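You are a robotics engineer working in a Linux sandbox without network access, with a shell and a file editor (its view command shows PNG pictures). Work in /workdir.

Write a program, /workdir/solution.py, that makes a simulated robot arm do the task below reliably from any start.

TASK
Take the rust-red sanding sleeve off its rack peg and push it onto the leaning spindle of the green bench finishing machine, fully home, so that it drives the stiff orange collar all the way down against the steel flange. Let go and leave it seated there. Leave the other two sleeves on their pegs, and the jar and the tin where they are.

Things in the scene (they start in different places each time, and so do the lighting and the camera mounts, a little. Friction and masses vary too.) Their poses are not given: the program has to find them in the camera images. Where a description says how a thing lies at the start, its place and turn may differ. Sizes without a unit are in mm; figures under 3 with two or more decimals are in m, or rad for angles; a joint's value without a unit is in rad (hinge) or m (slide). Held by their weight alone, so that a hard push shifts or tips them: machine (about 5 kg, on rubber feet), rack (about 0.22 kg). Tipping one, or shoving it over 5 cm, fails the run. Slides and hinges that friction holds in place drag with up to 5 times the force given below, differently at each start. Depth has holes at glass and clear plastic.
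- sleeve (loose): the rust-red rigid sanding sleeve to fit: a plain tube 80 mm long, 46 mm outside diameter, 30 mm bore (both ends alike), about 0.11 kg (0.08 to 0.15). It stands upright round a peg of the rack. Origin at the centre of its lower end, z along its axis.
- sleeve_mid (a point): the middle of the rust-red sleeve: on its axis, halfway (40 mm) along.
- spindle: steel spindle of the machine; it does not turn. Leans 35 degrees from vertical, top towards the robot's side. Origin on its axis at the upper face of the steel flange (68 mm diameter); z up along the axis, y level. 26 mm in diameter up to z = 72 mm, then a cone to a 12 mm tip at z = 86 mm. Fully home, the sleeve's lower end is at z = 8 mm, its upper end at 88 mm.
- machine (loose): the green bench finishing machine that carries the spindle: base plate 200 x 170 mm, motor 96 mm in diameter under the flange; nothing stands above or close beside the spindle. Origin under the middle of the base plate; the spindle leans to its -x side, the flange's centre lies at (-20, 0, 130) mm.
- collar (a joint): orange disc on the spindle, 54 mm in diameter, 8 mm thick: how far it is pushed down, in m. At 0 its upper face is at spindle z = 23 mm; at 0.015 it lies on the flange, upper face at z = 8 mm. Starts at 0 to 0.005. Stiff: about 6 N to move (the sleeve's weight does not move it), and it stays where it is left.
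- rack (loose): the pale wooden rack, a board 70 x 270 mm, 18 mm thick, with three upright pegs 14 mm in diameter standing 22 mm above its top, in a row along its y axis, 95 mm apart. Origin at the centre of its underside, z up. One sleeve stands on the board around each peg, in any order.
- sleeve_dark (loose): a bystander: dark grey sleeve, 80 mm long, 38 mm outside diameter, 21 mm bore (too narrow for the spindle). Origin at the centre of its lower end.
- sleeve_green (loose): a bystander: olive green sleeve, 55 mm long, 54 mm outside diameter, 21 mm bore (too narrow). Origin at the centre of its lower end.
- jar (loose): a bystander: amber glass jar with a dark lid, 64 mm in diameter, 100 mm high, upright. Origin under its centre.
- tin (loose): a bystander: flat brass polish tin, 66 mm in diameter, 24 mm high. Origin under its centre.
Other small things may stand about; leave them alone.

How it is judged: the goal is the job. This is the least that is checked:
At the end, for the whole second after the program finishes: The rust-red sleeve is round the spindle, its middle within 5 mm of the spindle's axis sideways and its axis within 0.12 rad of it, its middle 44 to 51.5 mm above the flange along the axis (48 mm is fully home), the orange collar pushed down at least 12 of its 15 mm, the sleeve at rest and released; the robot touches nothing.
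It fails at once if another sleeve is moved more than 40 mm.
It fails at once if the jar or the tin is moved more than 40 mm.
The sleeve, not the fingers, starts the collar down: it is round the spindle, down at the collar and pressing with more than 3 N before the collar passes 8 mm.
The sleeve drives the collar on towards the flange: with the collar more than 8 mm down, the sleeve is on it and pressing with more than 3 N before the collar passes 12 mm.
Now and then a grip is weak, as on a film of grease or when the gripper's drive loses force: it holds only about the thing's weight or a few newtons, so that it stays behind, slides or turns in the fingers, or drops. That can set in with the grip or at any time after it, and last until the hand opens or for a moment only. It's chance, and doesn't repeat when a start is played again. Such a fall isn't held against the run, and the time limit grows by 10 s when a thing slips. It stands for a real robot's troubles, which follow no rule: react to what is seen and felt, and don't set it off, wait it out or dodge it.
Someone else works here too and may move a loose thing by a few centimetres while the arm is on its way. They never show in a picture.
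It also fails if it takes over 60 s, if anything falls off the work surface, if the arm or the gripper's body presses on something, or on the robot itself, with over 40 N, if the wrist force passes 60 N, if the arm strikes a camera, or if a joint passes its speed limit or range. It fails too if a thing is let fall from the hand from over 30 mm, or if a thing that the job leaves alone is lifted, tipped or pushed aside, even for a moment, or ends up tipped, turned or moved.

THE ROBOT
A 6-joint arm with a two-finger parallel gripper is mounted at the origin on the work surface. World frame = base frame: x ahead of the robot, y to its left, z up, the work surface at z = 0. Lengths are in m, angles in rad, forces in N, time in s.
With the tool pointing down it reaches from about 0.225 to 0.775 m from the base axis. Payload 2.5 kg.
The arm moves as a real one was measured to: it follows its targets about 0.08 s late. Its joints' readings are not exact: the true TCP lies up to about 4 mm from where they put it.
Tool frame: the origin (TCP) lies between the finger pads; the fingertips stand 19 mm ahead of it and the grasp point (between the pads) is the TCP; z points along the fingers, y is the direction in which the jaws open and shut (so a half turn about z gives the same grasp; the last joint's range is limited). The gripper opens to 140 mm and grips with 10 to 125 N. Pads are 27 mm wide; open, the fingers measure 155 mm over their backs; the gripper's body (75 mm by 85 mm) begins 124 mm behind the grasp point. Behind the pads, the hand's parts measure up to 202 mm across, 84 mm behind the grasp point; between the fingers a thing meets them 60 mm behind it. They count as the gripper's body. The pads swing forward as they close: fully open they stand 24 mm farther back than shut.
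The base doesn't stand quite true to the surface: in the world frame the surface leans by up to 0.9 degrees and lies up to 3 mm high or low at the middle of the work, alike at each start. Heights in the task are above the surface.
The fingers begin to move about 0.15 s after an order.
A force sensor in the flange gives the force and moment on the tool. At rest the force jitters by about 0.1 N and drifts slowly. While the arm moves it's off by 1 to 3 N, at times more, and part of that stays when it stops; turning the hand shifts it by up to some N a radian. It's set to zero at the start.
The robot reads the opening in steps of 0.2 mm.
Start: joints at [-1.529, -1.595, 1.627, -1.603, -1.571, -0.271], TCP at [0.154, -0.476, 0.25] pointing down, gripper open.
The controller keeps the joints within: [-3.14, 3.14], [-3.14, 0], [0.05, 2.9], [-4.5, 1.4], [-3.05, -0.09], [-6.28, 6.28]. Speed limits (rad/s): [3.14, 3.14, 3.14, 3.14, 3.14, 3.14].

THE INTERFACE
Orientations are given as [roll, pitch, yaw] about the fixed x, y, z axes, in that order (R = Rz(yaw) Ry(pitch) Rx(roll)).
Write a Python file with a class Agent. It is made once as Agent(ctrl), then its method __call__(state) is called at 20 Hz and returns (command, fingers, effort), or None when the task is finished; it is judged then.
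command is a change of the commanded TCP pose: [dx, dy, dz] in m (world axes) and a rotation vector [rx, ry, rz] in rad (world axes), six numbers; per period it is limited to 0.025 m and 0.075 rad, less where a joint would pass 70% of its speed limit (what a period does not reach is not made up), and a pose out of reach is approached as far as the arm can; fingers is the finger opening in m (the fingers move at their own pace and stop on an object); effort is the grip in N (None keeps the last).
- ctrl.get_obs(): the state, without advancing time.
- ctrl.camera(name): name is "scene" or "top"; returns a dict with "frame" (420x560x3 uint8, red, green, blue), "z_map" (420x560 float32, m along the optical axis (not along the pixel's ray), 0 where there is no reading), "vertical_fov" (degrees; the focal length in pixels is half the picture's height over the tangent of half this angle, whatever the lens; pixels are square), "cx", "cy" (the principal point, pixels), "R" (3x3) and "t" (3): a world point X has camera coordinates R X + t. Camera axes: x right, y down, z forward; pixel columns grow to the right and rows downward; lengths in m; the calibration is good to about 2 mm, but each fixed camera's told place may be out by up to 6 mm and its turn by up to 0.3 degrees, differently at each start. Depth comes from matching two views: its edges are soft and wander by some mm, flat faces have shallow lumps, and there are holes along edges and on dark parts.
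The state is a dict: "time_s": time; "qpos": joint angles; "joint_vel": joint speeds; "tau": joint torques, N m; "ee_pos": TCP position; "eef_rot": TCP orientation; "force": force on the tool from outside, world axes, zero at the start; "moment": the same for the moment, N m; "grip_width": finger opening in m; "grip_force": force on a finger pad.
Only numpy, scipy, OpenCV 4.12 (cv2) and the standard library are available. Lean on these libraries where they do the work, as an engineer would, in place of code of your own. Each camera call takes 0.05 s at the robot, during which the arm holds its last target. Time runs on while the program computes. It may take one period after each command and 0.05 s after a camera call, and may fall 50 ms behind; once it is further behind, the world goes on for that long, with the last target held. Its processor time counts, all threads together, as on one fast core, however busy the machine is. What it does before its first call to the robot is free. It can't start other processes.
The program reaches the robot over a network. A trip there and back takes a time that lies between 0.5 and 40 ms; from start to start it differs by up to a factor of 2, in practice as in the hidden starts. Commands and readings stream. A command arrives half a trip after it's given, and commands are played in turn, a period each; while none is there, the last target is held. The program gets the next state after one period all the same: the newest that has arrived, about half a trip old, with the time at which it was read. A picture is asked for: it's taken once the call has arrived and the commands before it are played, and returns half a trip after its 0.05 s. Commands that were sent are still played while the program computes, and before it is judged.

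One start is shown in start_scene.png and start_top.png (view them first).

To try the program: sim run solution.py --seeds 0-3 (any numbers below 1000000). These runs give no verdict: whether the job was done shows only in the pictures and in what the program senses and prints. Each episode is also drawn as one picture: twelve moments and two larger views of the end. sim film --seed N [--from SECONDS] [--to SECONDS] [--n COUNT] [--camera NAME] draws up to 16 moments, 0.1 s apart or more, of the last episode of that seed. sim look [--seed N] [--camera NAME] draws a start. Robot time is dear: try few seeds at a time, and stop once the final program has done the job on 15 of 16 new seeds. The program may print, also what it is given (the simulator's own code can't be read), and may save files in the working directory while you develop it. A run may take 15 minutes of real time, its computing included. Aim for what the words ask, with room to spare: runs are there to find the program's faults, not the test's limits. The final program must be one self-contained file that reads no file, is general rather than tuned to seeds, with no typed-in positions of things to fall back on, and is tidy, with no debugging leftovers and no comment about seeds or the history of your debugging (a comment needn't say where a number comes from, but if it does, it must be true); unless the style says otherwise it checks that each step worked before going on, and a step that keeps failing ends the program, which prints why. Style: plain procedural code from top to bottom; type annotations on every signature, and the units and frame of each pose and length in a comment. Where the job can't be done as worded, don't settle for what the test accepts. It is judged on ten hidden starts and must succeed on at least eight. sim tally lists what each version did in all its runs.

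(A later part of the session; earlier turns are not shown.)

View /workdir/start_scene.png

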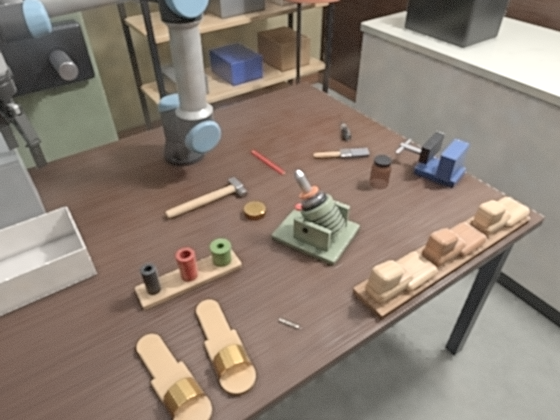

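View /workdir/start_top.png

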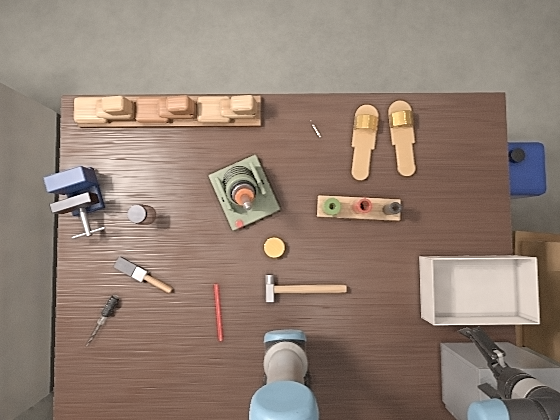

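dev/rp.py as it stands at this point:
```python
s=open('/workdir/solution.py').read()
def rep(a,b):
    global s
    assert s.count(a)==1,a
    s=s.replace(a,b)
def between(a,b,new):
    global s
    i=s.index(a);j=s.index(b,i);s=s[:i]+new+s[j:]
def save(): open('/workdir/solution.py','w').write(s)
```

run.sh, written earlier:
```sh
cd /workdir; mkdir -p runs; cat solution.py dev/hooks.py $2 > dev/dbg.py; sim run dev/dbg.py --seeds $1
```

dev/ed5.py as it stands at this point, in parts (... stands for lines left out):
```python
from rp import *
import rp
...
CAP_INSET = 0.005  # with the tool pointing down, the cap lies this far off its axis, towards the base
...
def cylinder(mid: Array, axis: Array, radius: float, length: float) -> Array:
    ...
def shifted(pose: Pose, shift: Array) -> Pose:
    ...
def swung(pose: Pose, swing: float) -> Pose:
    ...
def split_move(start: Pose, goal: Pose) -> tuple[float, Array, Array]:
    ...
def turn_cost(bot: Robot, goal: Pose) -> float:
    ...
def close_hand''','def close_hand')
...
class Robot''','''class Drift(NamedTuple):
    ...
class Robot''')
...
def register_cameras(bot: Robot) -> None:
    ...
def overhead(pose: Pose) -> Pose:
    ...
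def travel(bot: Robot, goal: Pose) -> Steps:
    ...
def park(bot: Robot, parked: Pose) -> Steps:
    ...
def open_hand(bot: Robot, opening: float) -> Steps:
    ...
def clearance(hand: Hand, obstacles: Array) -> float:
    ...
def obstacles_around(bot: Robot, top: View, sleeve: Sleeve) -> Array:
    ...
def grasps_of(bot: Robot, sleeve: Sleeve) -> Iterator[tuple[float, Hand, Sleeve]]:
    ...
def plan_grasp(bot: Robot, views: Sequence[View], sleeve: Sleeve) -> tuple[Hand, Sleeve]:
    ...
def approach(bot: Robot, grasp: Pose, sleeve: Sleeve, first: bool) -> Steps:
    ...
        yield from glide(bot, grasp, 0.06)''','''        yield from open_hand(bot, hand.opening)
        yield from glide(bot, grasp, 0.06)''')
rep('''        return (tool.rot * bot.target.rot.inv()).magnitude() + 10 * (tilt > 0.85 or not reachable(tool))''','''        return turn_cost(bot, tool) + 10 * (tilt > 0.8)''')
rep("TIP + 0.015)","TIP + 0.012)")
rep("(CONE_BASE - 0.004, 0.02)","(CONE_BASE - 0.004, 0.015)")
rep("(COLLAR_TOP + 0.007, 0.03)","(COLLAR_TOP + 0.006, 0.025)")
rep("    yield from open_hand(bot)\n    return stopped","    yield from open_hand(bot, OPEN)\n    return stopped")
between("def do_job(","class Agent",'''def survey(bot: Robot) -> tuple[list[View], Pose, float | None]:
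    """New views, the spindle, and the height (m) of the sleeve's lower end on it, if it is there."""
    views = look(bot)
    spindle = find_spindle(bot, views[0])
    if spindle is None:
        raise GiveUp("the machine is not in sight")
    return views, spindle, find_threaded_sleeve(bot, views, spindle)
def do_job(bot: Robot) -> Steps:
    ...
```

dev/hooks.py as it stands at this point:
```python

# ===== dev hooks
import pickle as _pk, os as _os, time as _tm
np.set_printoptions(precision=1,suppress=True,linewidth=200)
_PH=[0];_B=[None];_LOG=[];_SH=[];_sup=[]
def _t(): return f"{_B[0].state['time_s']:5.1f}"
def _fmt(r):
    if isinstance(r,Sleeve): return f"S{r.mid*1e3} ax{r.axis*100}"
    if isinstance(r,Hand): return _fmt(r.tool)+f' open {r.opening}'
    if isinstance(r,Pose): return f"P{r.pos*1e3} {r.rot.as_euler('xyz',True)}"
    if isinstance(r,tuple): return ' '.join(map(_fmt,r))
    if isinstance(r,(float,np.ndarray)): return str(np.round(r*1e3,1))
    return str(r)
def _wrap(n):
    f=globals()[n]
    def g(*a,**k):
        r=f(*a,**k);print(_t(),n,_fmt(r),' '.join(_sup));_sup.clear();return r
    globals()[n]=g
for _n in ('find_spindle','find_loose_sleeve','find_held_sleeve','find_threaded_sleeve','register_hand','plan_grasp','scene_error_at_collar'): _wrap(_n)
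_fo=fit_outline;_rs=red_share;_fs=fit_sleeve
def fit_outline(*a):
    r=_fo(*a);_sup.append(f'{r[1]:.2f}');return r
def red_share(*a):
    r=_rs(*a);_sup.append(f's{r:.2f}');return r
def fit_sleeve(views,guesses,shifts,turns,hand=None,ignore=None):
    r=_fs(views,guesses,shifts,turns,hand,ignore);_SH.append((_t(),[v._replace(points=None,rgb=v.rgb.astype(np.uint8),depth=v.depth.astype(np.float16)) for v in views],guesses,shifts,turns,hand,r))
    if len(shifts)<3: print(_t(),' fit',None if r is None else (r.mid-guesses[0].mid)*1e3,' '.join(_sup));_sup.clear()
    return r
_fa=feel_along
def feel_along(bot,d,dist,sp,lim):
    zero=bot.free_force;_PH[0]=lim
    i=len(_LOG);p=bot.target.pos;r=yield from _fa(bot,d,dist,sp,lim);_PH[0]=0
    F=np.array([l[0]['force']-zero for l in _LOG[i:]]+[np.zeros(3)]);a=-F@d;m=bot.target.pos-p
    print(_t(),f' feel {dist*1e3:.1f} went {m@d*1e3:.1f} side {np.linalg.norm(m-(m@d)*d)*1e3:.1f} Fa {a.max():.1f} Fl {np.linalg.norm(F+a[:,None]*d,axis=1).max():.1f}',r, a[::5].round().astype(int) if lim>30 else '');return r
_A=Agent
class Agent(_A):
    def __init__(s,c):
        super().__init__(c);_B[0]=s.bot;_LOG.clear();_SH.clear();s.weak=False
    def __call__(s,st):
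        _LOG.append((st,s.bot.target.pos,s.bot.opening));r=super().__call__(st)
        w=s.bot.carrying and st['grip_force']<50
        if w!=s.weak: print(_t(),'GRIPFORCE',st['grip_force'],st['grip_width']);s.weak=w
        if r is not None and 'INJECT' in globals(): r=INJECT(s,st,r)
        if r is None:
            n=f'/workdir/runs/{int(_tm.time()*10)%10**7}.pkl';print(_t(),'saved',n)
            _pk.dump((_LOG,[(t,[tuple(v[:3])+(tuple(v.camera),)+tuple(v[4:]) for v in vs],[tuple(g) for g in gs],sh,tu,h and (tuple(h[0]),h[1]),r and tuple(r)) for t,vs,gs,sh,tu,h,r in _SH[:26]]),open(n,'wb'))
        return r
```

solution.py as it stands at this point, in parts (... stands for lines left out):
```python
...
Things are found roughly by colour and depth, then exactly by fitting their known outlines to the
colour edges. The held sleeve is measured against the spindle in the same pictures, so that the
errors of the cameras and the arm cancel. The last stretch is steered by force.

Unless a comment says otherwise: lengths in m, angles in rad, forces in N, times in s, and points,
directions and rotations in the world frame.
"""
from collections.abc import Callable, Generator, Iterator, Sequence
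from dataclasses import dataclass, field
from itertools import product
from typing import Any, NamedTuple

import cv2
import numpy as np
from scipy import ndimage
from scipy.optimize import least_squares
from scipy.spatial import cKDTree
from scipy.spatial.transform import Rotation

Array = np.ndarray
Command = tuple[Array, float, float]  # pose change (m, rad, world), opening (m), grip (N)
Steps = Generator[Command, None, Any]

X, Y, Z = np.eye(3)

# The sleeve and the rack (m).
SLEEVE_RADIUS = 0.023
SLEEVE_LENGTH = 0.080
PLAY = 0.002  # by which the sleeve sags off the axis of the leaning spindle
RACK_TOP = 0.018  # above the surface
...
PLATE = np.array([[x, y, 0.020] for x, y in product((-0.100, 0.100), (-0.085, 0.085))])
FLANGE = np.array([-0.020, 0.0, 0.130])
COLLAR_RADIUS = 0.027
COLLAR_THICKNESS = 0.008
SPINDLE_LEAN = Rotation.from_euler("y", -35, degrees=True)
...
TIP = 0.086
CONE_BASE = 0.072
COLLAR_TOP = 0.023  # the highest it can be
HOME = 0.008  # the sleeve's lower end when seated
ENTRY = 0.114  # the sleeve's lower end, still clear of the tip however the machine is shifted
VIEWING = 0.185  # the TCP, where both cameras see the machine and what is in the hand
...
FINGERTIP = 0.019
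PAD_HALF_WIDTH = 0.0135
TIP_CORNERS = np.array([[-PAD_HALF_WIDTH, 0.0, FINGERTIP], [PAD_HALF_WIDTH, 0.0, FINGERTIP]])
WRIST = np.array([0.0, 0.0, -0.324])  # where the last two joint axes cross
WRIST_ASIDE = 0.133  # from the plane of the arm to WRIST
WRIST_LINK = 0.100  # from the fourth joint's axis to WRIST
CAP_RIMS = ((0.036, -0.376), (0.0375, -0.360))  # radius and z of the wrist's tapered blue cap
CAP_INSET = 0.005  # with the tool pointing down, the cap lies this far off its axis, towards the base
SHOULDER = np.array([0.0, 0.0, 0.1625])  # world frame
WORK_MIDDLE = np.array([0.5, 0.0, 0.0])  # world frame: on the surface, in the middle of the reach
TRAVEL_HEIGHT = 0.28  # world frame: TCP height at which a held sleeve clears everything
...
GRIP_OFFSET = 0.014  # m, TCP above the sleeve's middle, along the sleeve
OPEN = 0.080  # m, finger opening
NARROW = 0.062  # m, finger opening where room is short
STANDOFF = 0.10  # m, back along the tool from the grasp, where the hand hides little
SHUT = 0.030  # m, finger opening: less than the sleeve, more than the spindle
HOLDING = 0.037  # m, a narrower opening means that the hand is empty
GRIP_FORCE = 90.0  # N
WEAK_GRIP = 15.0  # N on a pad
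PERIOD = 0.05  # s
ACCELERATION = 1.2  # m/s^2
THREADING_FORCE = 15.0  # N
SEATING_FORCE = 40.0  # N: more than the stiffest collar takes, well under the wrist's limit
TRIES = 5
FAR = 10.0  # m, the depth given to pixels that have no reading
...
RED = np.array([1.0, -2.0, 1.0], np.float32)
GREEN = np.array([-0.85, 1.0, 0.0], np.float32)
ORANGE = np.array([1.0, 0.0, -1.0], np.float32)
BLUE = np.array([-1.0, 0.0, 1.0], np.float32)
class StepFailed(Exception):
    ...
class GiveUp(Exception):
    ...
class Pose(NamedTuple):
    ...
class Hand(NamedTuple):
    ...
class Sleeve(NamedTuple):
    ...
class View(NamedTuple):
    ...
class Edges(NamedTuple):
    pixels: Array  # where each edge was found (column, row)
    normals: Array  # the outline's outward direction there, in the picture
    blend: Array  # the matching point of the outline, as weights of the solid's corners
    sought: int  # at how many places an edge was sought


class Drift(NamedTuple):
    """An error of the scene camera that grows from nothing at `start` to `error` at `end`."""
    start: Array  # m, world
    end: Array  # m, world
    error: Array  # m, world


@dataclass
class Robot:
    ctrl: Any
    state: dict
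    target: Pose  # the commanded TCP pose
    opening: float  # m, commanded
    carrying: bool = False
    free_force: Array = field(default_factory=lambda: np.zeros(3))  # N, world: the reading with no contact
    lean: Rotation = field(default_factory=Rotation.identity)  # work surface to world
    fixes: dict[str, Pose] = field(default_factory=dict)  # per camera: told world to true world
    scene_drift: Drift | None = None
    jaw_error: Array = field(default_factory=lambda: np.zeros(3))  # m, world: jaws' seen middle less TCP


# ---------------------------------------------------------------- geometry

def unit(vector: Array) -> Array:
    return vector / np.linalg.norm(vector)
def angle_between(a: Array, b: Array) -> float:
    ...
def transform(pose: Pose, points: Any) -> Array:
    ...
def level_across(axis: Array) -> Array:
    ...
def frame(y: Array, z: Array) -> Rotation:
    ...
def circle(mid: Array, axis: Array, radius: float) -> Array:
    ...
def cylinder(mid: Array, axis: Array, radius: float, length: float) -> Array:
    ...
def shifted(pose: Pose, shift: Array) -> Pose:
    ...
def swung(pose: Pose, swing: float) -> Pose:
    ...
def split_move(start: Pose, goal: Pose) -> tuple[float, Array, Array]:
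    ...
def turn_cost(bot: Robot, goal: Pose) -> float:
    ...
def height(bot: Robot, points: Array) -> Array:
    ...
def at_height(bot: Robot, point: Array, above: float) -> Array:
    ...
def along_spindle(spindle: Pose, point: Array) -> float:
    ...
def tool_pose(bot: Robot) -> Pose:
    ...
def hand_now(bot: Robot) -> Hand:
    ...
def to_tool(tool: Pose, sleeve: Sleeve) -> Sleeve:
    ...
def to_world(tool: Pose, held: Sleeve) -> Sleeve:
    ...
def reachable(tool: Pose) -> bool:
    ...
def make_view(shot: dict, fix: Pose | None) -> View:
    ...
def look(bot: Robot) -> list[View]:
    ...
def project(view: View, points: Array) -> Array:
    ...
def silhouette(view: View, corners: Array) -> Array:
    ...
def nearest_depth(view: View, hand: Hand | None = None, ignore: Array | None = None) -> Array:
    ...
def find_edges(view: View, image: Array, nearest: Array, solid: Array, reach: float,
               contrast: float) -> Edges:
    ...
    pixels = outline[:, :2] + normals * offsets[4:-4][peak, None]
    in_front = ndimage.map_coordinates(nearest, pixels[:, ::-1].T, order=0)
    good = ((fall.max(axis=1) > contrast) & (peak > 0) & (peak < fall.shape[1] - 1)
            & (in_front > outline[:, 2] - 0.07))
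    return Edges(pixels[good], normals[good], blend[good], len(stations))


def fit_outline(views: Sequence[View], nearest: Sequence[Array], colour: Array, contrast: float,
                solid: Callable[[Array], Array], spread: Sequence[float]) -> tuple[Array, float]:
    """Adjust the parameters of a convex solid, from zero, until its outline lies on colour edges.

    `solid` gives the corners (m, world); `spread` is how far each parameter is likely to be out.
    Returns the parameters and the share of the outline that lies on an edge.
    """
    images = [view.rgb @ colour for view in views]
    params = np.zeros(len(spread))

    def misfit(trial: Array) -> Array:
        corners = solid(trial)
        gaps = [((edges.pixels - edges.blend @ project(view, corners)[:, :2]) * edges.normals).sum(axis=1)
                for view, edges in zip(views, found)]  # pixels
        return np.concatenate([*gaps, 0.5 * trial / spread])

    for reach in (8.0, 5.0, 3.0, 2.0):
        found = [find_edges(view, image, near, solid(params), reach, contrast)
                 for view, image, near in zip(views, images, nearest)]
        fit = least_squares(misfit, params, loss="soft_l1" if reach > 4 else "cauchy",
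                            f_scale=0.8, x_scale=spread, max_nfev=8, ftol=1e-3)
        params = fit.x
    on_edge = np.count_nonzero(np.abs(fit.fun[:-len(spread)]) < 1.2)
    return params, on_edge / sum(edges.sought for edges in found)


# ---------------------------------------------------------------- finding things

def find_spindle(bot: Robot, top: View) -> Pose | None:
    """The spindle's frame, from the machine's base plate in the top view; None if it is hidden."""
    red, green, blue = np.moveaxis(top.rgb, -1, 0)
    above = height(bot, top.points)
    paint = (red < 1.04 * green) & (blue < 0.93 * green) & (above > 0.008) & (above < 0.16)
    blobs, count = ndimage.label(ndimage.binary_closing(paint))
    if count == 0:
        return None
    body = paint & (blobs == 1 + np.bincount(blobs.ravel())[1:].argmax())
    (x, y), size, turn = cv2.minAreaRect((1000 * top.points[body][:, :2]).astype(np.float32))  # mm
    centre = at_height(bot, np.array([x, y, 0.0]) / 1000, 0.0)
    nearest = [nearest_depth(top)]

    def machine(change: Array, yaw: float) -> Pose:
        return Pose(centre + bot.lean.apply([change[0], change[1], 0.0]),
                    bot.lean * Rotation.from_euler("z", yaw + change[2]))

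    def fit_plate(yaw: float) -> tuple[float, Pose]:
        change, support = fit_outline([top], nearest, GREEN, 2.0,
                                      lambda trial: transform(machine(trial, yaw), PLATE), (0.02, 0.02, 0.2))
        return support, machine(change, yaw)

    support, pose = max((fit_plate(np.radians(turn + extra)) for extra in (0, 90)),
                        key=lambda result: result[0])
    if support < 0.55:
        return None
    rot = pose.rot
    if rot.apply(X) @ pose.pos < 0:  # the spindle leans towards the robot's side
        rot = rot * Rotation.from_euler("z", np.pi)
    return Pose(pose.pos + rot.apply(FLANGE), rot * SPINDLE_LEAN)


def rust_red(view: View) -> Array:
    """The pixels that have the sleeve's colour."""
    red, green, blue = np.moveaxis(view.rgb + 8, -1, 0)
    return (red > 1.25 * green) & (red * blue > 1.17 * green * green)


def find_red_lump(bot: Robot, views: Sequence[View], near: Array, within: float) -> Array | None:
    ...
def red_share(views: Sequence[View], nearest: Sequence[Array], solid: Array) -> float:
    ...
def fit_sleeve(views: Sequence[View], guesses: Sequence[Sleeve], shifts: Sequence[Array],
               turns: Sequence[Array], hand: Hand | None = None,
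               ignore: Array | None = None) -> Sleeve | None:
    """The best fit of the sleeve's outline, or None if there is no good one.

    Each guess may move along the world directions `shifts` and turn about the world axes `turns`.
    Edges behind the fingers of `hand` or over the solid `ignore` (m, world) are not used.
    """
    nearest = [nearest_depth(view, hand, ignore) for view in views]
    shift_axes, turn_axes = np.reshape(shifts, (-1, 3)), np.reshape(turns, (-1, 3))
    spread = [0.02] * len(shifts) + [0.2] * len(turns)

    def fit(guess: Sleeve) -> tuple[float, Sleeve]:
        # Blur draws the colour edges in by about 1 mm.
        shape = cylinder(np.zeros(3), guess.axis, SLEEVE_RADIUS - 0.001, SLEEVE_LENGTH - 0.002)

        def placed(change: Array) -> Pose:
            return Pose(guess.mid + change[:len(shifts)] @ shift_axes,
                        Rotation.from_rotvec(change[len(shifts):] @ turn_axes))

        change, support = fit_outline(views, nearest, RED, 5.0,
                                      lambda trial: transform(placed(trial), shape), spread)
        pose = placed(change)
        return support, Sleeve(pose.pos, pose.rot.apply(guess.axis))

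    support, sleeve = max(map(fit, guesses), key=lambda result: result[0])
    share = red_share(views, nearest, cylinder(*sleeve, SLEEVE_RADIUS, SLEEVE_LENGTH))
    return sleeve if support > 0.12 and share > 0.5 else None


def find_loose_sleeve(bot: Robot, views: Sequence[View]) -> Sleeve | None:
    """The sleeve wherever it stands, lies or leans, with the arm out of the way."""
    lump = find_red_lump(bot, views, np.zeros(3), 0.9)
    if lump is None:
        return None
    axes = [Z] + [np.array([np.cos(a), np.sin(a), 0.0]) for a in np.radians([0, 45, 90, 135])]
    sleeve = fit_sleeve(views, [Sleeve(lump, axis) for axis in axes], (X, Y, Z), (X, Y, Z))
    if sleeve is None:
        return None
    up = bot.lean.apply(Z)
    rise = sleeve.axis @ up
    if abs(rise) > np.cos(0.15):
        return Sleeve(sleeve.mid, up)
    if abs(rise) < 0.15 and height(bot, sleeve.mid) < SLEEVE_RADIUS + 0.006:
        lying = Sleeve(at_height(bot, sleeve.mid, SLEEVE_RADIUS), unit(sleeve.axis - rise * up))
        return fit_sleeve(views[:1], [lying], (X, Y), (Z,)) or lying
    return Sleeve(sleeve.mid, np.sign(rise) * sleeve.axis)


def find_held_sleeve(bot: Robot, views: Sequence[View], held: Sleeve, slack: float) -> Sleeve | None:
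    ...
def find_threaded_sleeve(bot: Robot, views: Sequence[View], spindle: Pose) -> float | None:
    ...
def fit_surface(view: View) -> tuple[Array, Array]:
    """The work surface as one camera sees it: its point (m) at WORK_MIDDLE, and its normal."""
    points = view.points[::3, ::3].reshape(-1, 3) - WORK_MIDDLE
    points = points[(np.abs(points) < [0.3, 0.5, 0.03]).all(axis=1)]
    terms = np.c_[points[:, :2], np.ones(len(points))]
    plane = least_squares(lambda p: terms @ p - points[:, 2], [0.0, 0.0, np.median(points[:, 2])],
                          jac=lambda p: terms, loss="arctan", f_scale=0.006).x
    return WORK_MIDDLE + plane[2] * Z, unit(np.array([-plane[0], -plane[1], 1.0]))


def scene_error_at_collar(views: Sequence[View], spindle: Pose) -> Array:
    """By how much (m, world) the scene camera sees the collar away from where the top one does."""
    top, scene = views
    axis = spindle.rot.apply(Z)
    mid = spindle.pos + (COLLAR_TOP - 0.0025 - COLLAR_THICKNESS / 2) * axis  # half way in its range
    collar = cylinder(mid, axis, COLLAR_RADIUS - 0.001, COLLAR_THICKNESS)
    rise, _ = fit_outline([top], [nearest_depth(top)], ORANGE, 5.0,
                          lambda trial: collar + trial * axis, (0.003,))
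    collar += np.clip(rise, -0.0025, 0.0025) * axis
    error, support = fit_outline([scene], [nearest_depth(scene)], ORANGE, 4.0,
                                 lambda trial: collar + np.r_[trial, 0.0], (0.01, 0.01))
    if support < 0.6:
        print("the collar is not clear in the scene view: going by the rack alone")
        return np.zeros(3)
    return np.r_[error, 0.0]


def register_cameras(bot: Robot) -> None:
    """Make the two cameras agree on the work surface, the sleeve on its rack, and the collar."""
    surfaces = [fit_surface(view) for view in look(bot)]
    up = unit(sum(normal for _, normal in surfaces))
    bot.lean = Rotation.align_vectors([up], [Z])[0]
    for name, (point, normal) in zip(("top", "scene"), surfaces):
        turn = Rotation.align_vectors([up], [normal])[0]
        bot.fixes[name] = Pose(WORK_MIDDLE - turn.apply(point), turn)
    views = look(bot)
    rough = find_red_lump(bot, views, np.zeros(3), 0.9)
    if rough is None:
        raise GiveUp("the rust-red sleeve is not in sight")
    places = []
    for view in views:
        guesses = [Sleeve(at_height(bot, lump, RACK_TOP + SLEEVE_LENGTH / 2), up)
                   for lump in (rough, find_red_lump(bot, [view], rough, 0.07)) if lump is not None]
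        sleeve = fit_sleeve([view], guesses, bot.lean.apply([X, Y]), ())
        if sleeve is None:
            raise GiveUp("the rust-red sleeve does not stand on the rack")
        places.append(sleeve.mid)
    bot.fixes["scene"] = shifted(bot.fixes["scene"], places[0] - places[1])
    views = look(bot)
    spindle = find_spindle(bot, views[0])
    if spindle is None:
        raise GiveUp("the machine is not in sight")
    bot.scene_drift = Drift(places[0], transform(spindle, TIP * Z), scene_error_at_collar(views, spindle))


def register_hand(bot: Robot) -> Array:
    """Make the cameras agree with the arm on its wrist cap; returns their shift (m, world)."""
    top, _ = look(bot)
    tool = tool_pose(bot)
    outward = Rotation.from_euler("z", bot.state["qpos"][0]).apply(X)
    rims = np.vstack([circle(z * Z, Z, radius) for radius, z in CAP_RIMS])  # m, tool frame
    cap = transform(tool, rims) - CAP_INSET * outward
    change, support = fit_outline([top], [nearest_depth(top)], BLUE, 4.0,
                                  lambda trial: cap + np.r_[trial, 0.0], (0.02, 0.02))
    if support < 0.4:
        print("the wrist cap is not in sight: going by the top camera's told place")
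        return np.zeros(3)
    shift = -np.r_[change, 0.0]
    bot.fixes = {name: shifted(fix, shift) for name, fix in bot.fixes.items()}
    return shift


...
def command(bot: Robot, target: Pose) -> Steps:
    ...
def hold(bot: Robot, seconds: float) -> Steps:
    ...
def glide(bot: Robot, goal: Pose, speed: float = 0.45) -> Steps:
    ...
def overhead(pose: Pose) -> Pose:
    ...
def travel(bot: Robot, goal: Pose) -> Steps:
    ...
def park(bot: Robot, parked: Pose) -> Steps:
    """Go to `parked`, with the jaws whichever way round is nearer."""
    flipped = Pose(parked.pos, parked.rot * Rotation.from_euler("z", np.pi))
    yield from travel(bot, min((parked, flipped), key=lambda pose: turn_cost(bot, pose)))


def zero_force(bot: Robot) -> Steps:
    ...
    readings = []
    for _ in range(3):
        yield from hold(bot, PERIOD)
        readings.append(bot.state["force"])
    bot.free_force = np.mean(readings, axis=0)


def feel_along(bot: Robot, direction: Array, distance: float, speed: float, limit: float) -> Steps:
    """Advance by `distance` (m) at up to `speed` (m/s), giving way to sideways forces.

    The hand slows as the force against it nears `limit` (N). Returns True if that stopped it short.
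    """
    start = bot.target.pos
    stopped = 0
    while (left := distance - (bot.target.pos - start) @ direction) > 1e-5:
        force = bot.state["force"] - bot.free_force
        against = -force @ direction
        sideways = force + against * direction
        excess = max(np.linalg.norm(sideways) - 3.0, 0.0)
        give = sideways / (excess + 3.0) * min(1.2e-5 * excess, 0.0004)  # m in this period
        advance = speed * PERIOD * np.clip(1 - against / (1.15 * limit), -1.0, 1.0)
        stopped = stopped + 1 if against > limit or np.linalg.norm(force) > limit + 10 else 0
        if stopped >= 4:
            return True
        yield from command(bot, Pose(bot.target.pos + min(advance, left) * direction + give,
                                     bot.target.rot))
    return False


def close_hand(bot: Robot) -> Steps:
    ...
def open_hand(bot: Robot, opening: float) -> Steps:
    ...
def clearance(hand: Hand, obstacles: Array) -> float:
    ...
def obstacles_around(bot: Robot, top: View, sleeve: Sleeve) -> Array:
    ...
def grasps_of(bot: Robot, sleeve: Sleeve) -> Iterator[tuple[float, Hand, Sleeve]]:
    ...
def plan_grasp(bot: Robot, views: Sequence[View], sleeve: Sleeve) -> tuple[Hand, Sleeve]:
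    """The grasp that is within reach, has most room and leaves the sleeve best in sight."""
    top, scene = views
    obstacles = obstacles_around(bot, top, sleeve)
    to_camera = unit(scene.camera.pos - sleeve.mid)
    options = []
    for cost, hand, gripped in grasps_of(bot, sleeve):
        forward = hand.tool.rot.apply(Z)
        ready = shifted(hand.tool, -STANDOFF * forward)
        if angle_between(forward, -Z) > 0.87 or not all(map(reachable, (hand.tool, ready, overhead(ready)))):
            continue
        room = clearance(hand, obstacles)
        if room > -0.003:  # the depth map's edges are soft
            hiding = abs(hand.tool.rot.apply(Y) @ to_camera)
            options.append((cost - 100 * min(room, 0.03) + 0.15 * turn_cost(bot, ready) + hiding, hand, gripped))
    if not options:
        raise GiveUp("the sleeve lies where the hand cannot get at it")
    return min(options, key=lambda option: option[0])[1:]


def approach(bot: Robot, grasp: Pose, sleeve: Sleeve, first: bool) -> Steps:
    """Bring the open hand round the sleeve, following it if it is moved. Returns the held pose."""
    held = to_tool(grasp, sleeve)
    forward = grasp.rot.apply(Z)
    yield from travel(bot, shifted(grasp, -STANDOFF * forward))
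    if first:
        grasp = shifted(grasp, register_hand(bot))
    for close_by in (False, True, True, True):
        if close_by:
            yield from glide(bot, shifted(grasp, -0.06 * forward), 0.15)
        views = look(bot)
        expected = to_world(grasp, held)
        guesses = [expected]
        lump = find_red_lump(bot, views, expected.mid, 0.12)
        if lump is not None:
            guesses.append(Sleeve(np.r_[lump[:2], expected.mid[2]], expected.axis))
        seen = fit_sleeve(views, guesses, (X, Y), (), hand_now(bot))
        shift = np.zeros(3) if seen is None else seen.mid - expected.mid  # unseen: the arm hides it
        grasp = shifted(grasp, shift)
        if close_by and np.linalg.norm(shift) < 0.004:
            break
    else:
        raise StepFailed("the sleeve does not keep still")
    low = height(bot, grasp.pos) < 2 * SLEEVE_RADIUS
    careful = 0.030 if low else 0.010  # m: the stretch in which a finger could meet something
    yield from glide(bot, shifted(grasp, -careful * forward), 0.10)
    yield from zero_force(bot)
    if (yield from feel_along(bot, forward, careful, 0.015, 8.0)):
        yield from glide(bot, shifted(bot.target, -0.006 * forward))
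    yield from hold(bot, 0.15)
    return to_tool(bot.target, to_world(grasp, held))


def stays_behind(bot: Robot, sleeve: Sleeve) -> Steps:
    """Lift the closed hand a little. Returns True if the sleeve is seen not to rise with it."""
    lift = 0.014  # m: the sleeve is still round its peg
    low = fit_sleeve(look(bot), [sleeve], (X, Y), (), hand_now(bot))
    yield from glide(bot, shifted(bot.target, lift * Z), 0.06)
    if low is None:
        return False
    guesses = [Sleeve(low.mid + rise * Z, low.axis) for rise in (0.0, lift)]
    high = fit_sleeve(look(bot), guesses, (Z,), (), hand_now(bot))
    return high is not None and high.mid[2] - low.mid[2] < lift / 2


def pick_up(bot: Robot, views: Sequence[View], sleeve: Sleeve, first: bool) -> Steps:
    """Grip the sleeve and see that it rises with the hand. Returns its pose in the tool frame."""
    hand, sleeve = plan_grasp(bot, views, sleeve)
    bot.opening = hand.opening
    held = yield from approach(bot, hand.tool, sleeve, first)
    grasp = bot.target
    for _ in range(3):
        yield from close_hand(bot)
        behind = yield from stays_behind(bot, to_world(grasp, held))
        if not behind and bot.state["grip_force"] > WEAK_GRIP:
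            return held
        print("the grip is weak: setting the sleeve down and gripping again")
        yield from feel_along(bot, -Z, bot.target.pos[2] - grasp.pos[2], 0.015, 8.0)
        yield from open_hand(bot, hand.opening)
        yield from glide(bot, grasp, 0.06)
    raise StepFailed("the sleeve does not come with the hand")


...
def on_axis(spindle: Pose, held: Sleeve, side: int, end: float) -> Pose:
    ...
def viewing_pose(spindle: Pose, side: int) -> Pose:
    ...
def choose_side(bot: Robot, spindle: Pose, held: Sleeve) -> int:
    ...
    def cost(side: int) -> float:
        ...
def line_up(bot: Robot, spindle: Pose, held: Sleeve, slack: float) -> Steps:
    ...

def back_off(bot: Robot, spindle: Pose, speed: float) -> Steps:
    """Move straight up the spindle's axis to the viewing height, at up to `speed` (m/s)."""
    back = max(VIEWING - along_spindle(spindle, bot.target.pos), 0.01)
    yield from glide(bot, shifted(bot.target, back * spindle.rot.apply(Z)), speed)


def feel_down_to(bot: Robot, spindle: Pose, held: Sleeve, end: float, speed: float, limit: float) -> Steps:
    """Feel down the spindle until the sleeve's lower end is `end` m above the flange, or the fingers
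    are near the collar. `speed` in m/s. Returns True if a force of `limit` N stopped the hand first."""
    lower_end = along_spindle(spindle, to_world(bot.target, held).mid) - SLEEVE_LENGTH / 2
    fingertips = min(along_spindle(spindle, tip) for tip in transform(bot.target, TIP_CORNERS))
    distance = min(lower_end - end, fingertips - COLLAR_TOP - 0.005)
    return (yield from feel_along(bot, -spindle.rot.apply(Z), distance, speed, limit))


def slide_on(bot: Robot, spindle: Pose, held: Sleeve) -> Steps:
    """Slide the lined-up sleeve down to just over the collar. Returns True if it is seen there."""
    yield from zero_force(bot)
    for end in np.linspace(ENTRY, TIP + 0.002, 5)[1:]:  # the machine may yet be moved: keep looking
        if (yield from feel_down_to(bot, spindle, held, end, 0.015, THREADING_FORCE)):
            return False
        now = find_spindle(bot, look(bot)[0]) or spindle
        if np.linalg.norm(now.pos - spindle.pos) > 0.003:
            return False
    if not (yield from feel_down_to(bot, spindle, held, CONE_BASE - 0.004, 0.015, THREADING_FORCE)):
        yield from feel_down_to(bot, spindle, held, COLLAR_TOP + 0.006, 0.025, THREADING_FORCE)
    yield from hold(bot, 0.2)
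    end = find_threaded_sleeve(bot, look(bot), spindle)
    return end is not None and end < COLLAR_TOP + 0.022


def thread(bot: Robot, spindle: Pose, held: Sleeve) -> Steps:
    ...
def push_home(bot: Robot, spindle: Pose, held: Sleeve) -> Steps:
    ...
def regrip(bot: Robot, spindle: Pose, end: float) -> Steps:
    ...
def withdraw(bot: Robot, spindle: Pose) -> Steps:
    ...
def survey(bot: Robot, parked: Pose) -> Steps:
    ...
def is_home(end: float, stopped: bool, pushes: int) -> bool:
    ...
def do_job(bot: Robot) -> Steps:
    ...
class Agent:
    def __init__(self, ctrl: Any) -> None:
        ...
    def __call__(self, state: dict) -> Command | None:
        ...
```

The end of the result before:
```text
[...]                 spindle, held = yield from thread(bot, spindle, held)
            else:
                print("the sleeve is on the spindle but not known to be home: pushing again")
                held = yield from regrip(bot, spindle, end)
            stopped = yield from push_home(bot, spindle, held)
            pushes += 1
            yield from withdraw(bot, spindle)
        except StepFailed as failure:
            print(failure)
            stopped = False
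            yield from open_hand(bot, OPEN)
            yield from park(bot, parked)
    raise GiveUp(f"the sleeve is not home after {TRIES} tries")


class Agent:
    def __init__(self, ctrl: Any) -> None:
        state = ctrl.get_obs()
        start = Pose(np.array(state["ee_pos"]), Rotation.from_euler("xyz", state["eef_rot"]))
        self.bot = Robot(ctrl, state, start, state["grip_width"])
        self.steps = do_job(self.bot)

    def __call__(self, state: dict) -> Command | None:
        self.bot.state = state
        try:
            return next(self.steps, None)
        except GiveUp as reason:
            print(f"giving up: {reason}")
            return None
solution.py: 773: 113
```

```bash
cd /workdir/dev; cat > ed10.py <<'E'
from rp import *
import rp,re
between("def fit_outline(","# -----",'''def fit_outline(views: Sequence[View], nearest: Sequence[Array], colour: Array, contrast: float,
                solid: Array, shifts: Sequence[Array], turns: Sequence[Array] = (),
                spread: float = 0.02) -> Fit:
    """Move a convex solid (corners: m, world) until its outline lies on colour edges.

    It may move along the world directions `shifts`, by about `spread` (m), and turn about the world
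    axes `turns` through its middle.
    """
    images = [view.rgb @ colour for view in views]
    middle = solid.mean(axis=0)
    scales = np.array([spread] * len(shifts) + [0.2] * len(turns))  # m, then rad
    params = np.zeros(len(scales))

    def motion(trial: Array) -> tuple[Array, Rotation]:
        return (trial[:len(shifts)] @ np.array(shifts),
                Rotation.from_rotvec(trial[len(shifts):] @ np.reshape(turns, (-1, 3))))

    def moved(trial: Array) -> Array:
        shift, turn = motion(trial)
        return transform(Pose(middle + shift, turn), solid - middle)

    def misfit(trial: Array) -> Array:
        corners = moved(trial)
        gaps = [((edges.pixels - edges.blend @ project(view, corners)[:, :2]) * edges.normals).sum(axis=1)
                for view, edges in zip(views, found)]  # pixels
        return np.concatenate([*gaps, 0.5 * trial / scales])

    for reach in (8.0, 5.0, 3.0, 2.0):  # pixels
        found = [find_edges(view, image, near, moved(params), reach, contrast)
                 for view, image, near in zip(views, images, nearest)]
        solution = least_squares(misfit, params, loss="soft_l1" if reach > 4 else "cauchy",
                                 f_scale=0.8, x_scale=scales, max_nfev=8, ftol=1e-3)
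        params = solution.x
    on_edge = np.count_nonzero(np.abs(solution.fun[:-len(scales)]) < 1.2)
    return Fit(*motion(params), on_edge / sum(edges.sought for edges in found))


''')
rep("class Drift(",'''class Fit(NamedTuple):
    shift: Array  # m, world
    turn: Rotation  # about world axes through the solid's middle
    support: float  # the share of the outline that lies on an edge


class Drift(''')
between("    (x, y), size, turn","def rust_red",'''    (x, y), _, degrees = cv2.minAreaRect((1000 * top.points[body][:, :2]).astype(np.float32))  # mm
    centre = at_height(bot, np.array([x, y, 0.0]) / 1000, 0.0)
    nearest = [nearest_depth(top)]
    guesses = [bot.lean * Rotation.from_euler("z", degrees + extra, degrees=True) for extra in (0, 90)]
    fits = [fit_outline([top], nearest, GREEN, 2.0, transform(Pose(centre, guess), PLATE),
                        bot.lean.apply([X, Y]), [bot.lean.apply(Z)]) for guess in guesses]
    best = np.argmax([fit.support for fit in fits])
    if fits[best].support < 0.55:
        return None
    pos, rot = centre + fits[best].shift, fits[best].turn * guesses[best]
    if rot.apply(X) @ pos < 0:  # the spindle leans towards the robot's side
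        rot = rot * Rotation.from_euler("z", np.pi)
    return Pose(pos + rot.apply(FLANGE), rot * SPINDLE_LEAN)


''')
between("    shift_axes, turn_axes","def find_loose_sleeve",'''    size = (SLEEVE_RADIUS - 0.001, SLEEVE_LENGTH - 0.002)  # m: blur draws the colour edges in a little
    fits = [fit_outline(views, nearest, RED, 5.0, cylinder(*guess, *size), shifts, turns)
            for guess in guesses]
    best = np.argmax([fit.support for fit in fits])
    sleeve = Sleeve(guesses[best].mid + fits[best].shift, fits[best].turn.apply(guesses[best].axis))
    share = red_share(views, nearest, cylinder(*sleeve, SLEEVE_RADIUS, SLEEVE_LENGTH))
    return sleeve if fits[best].support > 0.12 and share > 0.5 else None


''')
between("    plane = least_squares(","    return WORK_MIDDLE + plane",'''
    def misfit(plane: Array) -> Array:
        return terms @ plane - points[:, 2]

    plane = least_squares(misfit, [0.0, 0.0, np.median(points[:, 2])], loss="arctan", f_scale=0.006).x
''')
between("    rise, _ = fit_outline(","def register_cameras",'''    rise = fit_outline([top], [nearest_depth(top)], ORANGE, 5.0, collar, (axis,), spread=0.003).shift @ axis
    collar += np.clip(rise, -0.0025, 0.0025) * axis
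    fit = fit_outline([scene], [nearest_depth(scene)], ORANGE, 4.0, collar, (X, Y), spread=0.01)
    if fit.support < 0.6:
        print("the collar is not clear in the scene view: going by the rack alone")
        return np.zeros(3)
    return fit.shift


''')
between("    change, support = fit_outline([top], [nearest_depth(top)], BLUE","# -----",'''    fit = fit_outline([top], [nearest_depth(top)], BLUE, 4.0, cap, (X, Y))
    if fit.support < 0.4:
        print("the wrist cap is not in sight: going by the top camera's told place")
        return np.zeros(3)
    bot.fixes = {name: shifted(fix, -fit.shift) for name, fix in bot.fixes.items()}
    return -fit.shift


''')
rep("key=lambda pose: turn_cost(bot, pose))","key=partial(turn_cost, bot))")
rep("key=lambda option: option[0]","key=itemgetter(0)")
rep("from itertools import product\nfrom typing import Any, NamedTuple","from functools import partial\nfrom itertools import product\nfrom operator import itemgetter\nfrom typing import Any, NamedTuple, TypeVar")
rep("import Callable, Generator","import Generator")
rp.s=rp.s.replace("field(default_factory=lambda: np.zeros(3))","field(default_factory=partial(np.zeros, 3))")
rep("Steps = Generator[Command, None, Any]","Result = TypeVar(\"Result\")\nSteps = Generator[Command, None, Result]  # yields one command a period, then returns its result")
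rep('''            options.append((cost - 100 * min(room, 0.03) + 0.15 * turn_cost(bot, ready) + hiding, hand, gripped))
''','''            cost += hiding + 0.15 * turn_cost(bot, ready) - 100 * min(room, 0.03)
            options.append((cost, hand, gripped))
''')
ret={'feel_along':'bool','approach':'Sleeve','stays_behind':'bool','pick_up':'Sleeve','line_up':'tuple[Pose, Sleeve]','feel_down_to':'bool','slide_on':'bool','thread':'tuple[Pose, Sleeve]','push_home':'bool','regrip':'Sleeve','survey':'tuple[list[View], Pose, float | None]'}
rp.s=re.sub(r"def (\w+)(\([^\n]*\)) -> Steps:",lambda m:f"def {m[1]}{m[2]} -> Steps[{ret.get(m[1],'None')}]:",rp.s)
rep("speed: float, limit: float) -> Steps[bool]:\n    \"\"\"Feel down","speed: float,\n                 limit: float) -> Steps[bool]:\n    \"\"\"Feel down")
rep("# N, world: the reading with no contact","# N, world: read with no contact")
rep("# m, world: jaws' seen middle less TCP","# m, world: seen jaws less TCP")
save()
E
python3 ed10.py; grep -n "lambda" ../solution.py; awk 'length>110{print FNR": "length}' ../solution.py
sed -i "s/def fit_outline(\*a):/def fit_outline(*a,**k):/; s/r=_fo(\*a);_sup.append(f'{r\[1\]:.2f}')/r=_fo(*a,**k);_sup.append(f'{r.support:.2f}')/" hooks.py
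cat inj_mix.py > inj_off.py; cat >> inj_off.py <<'E'
_fl=find_loose_sleeve
def find_loose_sleeve(b,v):
    s=_fl(b,v);return s
_ap=approach
def approach(bot,g,s,first):
    o=np.array([.02,-.028,0]);return (yield from _ap(bot,shifted(g,o),Sleeve(s.mid+o,s.axis),first))
E
echo behind > mode; rm ../runs/*; bash run.sh 27-27 dev/inj_off.py
```

```text
seed 27: ran (32.27 s, 0.4 s of it while the program computed)
  peaks (forces smoothed over 0.04 s; joint_speed as a share of its limit): {'wrist_N': 42.81, 'joint_speed': 0.57}; upsets: ['machine was moved 32 mm at 17.1 s']
  printed:
    MODE behind
      0.7  fit [-1.  -2.1 -0. ] 0.71 0.71 s0.84
      0.7  fit [-3.5  5.3  0. ] 0.99 0.99 s0.98
      0.7 find_spindle P[599.4 240.5 130.3] [  0.2 -34.8   3.4] 0.89 0.45
      0.7 scene_error_at_collar [ 7.2 -1.6  0. ] 0.86 1.00
      0.7 find_spindle P[599.4 240.3 130.3] [  0.2 -34.8   3.5] 0.89 0.46
      0.7  fit None 0.06 0.06 0.06 s0.05
      0.7 find_threaded_sleeve None 
      0.7 find_loose_sleeve S[ 557.  -207.1   59.1] ax[  0.3  -0.3 100. ] 0.91 0.70 0.93 0.93 0.67 s0.93
      0.7 plan_grasp P[ 557.1 -207.2   73.1] [ 179.8    0.1 -105. ] open 0.08 S[ 557.  -207.1   59.1] ax[  0.3  -0.3 100. ] 
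      4.6 register_hand [-6.6  1.  -0. ] 0.96
      4.6  fit [-21.2  28.1   0. ] 0.65 0.65 s0.91
      5.7  fit [ 0.5 -0.2  0. ] 0.46 0.46 s0.89
      7.8  feel 10.0 went 10.0 side 0.0 Fa 0.6 Fl 0.9 False 
      8.8  fit [ 3.7 -0.6  0. ] 0.44 s0.77
      8.8 INJECT behind
      9.1 GRIPFORCE 18.447421925197887 0.04577
      9.6  fit [0.  0.  0.4] 0.43 0.43 s0.83
    the grip is weak: setting the sleeve down and gripping again
     10.7  feel 14.0 went 14.0 side 0.0 Fa 0.9 Fl 1.1 False 
     10.7 GRIPFORCE 0.24367482263187412 0.04761
     12.2  fit [ 3.7 -0.3  0. ] 0.43 s0.74
     13.0  fit [ 0.   0.  12.9] 0.41 0.41 s0.74
     16.6 find_spindle P[592.7 241.5 130.3] [  0.2 -34.8   3.5] 0.81 0.46
     16.6 find_held_sleeve S[-1.3 -1.3 14. ] ax[  -0.    0. -100.] 0.69 0.70 0.69 0.69 s1.00 0.68 s1.00
     17.3 find_spindle P[566.1 259.4 130.5] [  0.2 -34.8   3.4] 0.80 0.46
     17.3 find_held_sleeve S[-0.5 -0.9 14.6] ax[  -0.    0. -100.] 0.70 0.70 0.70 0.71 s1.00 0.68 s1.00
     18.3 find_spindle P[566.2 259.6 130.5] [  0.2 -34.8   3.3] 0.80 0.46
     18.3 find_held_sleeve S[-1.2 -1.7 14. ] ax[  -0.    0. -100.] 0.70 0.70 0.70 0.69 s1.00 0.70 s1.00
     19.5  feel 6.5 went 6.5 side 0.0 Fa 0.3 Fl 1.1 False 
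     19.5 find_spindle P[566.1 259.6 130.5] [  0.2 -34.8   3.3] 0.81 0.46
     20.1  feel 6.5 went 6.5 side 0.0 Fa 0.3 Fl 1.1 False 
     20.1 find_spindle P[566.2 259.5 130.5] [  0.2 -34.8   3.4] 0.80 0.47
     20.7  feel 6.5 went 6.5 side 0.0 Fa 0.1 Fl 1.3 False 
     20.7 find_spindle P[566.1 259.4 130.5] [  0.2 -34.8   3.3] 0.82 0.46
     21.3  feel 6.5 went 6.5 side 0.0 Fa 0.8 Fl 0.8 False 
     21.3 find_spindle P[566.1 259.4 130.5] [  0.2 -34.8   3.4] 0.82 0.46
     22.8  feel 20.0 went 20.0 side 0.0 Fa 0.4 Fl 1.0 False 
     24.4  feel 39.0 went 39.0 side 0.0 Fa 0.5 Fl 1.3 False 
     24.6  fit [-12.8  -0.8  18.4] 0.47 0.45 0.45 s1.00
     24.6 find_threaded_sleeve 30.5 
     28.4  feel 33.0 went 21.8 side 0.7 Fa 42.0 Fl 9.8 True [-1  0  0  0  0 11 12 12 12 12 12 11 18 37 42]
     30.8 find_spindle P[566.1 259.4 130.5] [  0.2 -34.8   3.3] 0.90 0.46
     30.8  fit [-0.6 -0.   0.8] 0.53 0.54 0.37 s0.97
     30.8 find_threaded_sleeve 9.0 
    the sleeve is home, its lower end seen 9.0 mm above the flange
     30.8 saved /workdir/runs/2199489.pkl
seed 27 drawn, picture: /workdir/pics/film_57_27.png
1 run
```

```bash
cd /workdir; sim run solution.py --seeds 1000-1007
```

```text
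seed 1000: ran (28.04 s, 0.37 s of it while the program computed)
  peaks (forces smoothed over 0.04 s; joint_speed as a share of its limit): {'wrist_N': 44.03, 'joint_speed': 0.38}; upsets: ['machine was moved 30 mm at 11.9 s']
  printed:
    the sleeve is home, its lower end seen 8.8 mm above the flange
seed 1001: ran (58.46 s, 0.97 s of it while the program computed)
  peaks (forces smoothed over 0.04 s; joint_speed as a share of its limit): {'wrist_N': 45.59, 'joint_speed': 0.44}
  printed:
    the machine was moved or the sleeve did not go on: lining up again
    the machine was moved or the sleeve did not go on: lining up again
    the machine was moved or the sleeve did not go on: lining up again
    giving up: the sleeve does not go onto the spindle
seed 1002: ran (37.62 s, 0.32 s of it while the program computed)
  peaks (forces smoothed over 0.04 s; joint_speed as a share of its limit): {'wrist_N': 43.21, 'joint_speed': 0.51}
  printed:
    the machine was moved or the sleeve did not go on: lining up again
    the sleeve is home, its lower end seen 9.2 mm above the flange
seed 1003: ran (28.29 s, 0.37 s of it while the program computed)
  peaks (forces smoothed over 0.04 s; joint_speed as a share of its limit): {'wrist_N': 42.67, 'joint_speed': 0.5}; upsets: ['machine was moved 34 mm at 12.8 s']
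  printed:
    the sleeve is home, its lower end seen 9.6 mm above the flange
seed 1004: ran (37.58 s, 0.45 s of it while the program computed)
  peaks (forces smoothed over 0.04 s; joint_speed as a share of its limit): {'wrist_N': 42.5, 'joint_speed': 0.28}; upsets: ['machine was moved 32 mm at 16.9 s']
  printed:
    the machine was moved or the sleeve did not go on: lining up again
    the sleeve is home, its lower end seen 8.2 mm above the flange
seed 1005: ran (27.95 s, 0.32 s of it while the program computed)
  peaks (forces smoothed over 0.04 s; joint_speed as a share of its limit): {'wrist_N': 43.2, 'joint_speed': 0.33}
  printed:
    the sleeve is home, its lower end seen 8.6 mm above the flange
seed 1006: ran (27.77 s, 0.29 s of it while the program computed)
  peaks (forces smoothed over 0.04 s; joint_speed as a share of its limit): {'wrist_N': 42.09, 'joint_speed': 0.36}
  printed:
    the sleeve is home, its lower end seen 9.8 mm above the flange
seed 1007: ran (28.22 s, 0.29 s of it while the program computed)
  peaks (forces smoothed over 0.04 s; joint_speed as a share of its limit): {'wrist_N': 43.83, 'joint_speed': 0.55}; upsets: ['machine was moved 19 mm at 12.3 s']
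  printed:
    the sleeve is home, its lower end seen 11.5 mm above the flange
seed 1000 drawn, picture: /workdir/pics/film_65_1000.png
seed 1001 drawn, picture: /workdir/pics/film_65_1001.png
seed 1002 drawn, picture: /workdir/pics/film_65_1002.png
seed 1003 drawn, picture: /workdir/pics/film_65_1003.png
seed 1004 drawn, picture: /workdir/pics/film_65_1004.png
seed 1005 drawn, picture: /workdir/pics/film_65_1005.png
seed 1006 drawn, picture: /workdir/pics/film_65_1006.png
seed 1007 drawn, picture: /workdir/pics/film_65_1007.png
8 run
```

View /workdir/pics/film_65_1001.png

```bash
cd /workdir; rm -f runs/*; bash dev/run.sh 1001-1002 dev/inj_stop.py | grep -v find_spindle; ls runs
```

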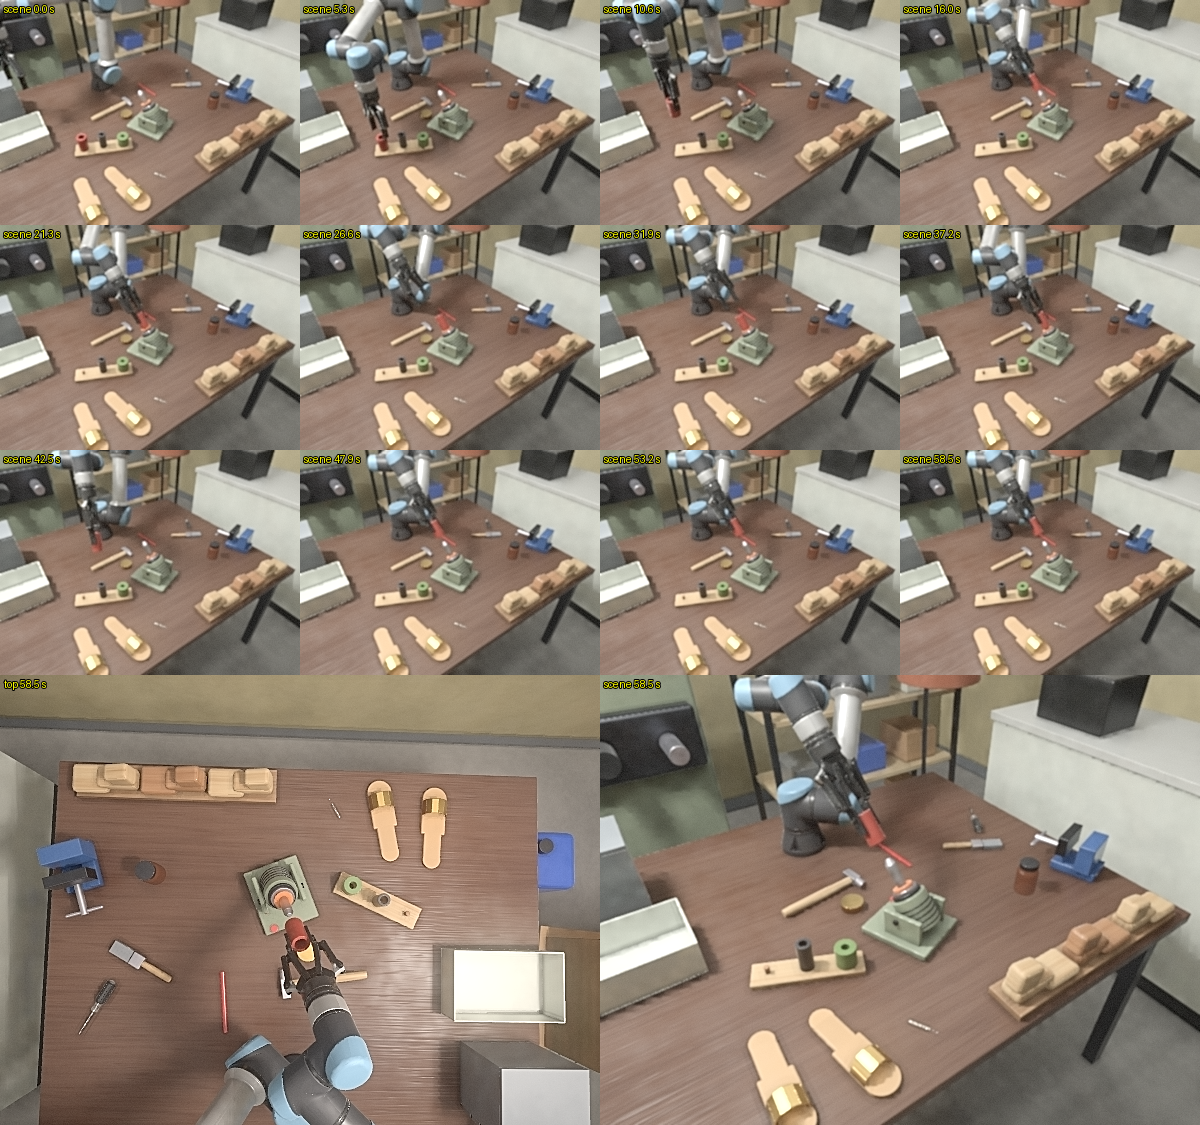

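```text
seed 1001: ran (28.37 s, 0.33 s of it while the program computed)
  peaks (forces smoothed over 0.04 s; joint_speed as a share of its limit): {'wrist_N': 45.74, 'joint_speed': 0.43}
  printed:
      0.7  fit [ 1.9 -4.3 -0. ] 0.52 0.55 s0.65
      0.7  fit [-2.   3.4  0. ] 0.87 0.87 s0.88
      0.7 scene_error_at_collar [ 3.2 -4.5  0. ] 0.89 0.83
      0.7  fit None 0.14 0.05 0.07 s0.00
      0.7 find_threaded_sleeve None 
      0.7 find_loose_sleeve S[ 503.6 -328.1   56.1] ax[  0.7  -0.4 100. ] 0.87 0.66 0.87 0.46 0.58 s0.81
      0.7 plan_grasp P[ 503.7 -328.1   70.1] [179.7   0.3 -75. ] open 0.08 S[ 503.6 -328.1   56.1] ax[  0.7  -0.4 100. ] 
      4.1 register_hand [-3.4  5.3 -0. ] 0.83
      4.1  fit [-0.3 -0.1  0. ] 0.66 0.66 s0.80
      5.2  fit [0.2 0.4 0. ] 0.61 0.61 s0.79
      7.2  feel 10.0 went 10.0 side 0.0 Fa 0.2 Fl 0.6 False 
      8.2  fit [-1.1 -0.   0. ] 0.34 s0.73
      9.0  fit [ 0.   0.  12.5] 0.40 0.40 s0.79
     12.6 find_held_sleeve S[-0.1  2.  13.4] ax[  -0.    0. -100.] 0.72 0.72 0.72 0.47 s0.96 0.71 s0.95
     13.4 find_held_sleeve S[-0.8  1.4 13.1] ax[  -0.    0. -100.] 0.82 0.81 0.82 0.43 s0.94 0.82 s0.94
     14.6  feel 6.5 went 6.5 side 0.0 Fa 0.7 Fl 0.8 False 
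     15.2  feel 6.5 went 6.5 side 0.0 Fa 0.6 Fl 0.7 False 
     15.8  feel 6.5 went 6.5 side 0.0 Fa 0.7 Fl 1.0 False 
     16.4  feel 6.5 went 6.5 side 0.0 Fa 0.7 Fl 0.7 False 
     18.0  feel 20.0 went 20.0 side 0.0 Fa 0.7 Fl 0.9 False 
     19.6  feel 39.0 went 39.0 side 0.0 Fa 0.7 Fl 1.5 False 
     19.8  fit [-11.1  -4.9  17.4] 0.49 0.49 0.50 s0.98
     19.8 find_threaded_sleeve 29.2 
     23.5  feel 33.0 went 23.2 side 0.6 Fa 45.5 Fl 12.6 True [ 1  1  0  0  0  0 12 11 11 12 12 12 12 22 46]
     27.0 saved /workdir/runs/2201922.pkl
seed 1002: ran (28.35 s, 0.3 s of it while the program computed)
  peaks (forces smoothed over 0.04 s; joint_speed as a share of its limit): {'wrist_N': 27.03, 'joint_speed': 0.51}
  printed:
      0.7  fit [12.1 -9.  -0.1] 0.73 0.73 s0.78
      0.7  fit [-4.   5.1  0. ] 0.98 0.98 s0.96
      0.7 scene_error_at_collar [ 7.6 -0.8  0. ] 0.85 0.85
      0.7  fit None 0.09 0.00 0.01 s0.00
      0.7 find_threaded_sleeve None 
      0.7 find_loose_sleeve S[ 590.4 -214.7   58.7] ax[-21.7  15.4  96.4] 0.87 0.72 0.81 0.88 0.66 s0.90
      0.7 plan_grasp P[ 587.3 -212.6   72.2] [180.  -15.4 -35.2] open 0.08 S[ 590.4 -214.7   58.7] ax[-21.7  15.4  96.4] 
      4.7 register_hand [-8.1  7.6 -0. ] 0.57
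      4.7  fit [-1.2  0.1  0. ] 0.59 0.56 s0.91
      5.7  fit [ 0.3 -0.8  0. ] 0.61 0.61 s0.88
      7.8  feel 10.0 went 10.0 side 0.0 Fa 0.5 Fl 1.1 False 
      8.8  fit [-1.1  2.9  0. ] 0.35 s0.93
      9.6  fit [ 0.   0.  13.5] 0.36 0.36 s0.95
     12.6 find_held_sleeve S[-5.8 -5.2 11.6] ax[ 26.    0.  -96.6] 0.70 0.69 0.69 0.70 s0.94
     18.0  feel 6.5 went 6.5 side 0.0 Fa 0.8 Fl 0.8 False 
     18.7  feel 6.5 went 6.5 side 0.0 Fa 1.2 Fl 1.1 False 
     19.4  feel 6.5 went 6.5 side 0.0 Fa 1.0 Fl 1.2 False 
     20.0  feel 6.5 went 6.5 side 0.0 Fa 1.3 Fl 1.2 False 
     20.6  feel 20.0 went 1.7 side 0.1 Fa 28.4 Fl 5.8 True 
     20.8  fit None 0.09 0.02 0.02 s0.00
     20.8 find_threaded_sleeve None 
    the machine was moved or the sleeve did not go on: lining up again
     22.8 find_held_sleeve S[-2.4  5.5  9.9] ax[ 26.    0.  -96.6] 0.70 0.69 0.71 0.52 s0.97 0.70 s0.97
     24.8  feel 6.5 went 6.5 side 0.0 Fa 0.1 Fl 0.6 False 
     25.4  feel 6.5 went 6.5 side 0.0 Fa 0.0 Fl 1.0 False 
     26.0  feel 6.5 went 6.5 side 0.0 Fa 0.0 Fl 0.7 False 
     26.7  feel 6.5 went 6.5 side 0.0 Fa 0.0 Fl 0.9 False 
     27.0 saved /workdir/runs/2201918.pkl
seed 1001 drawn, picture: /workdir/pics/film_67_1001.png
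seed 1002 drawn, picture: /workdir/pics/film_67_1002.png
2 run
2201918.pkl
2201922.pkl
```

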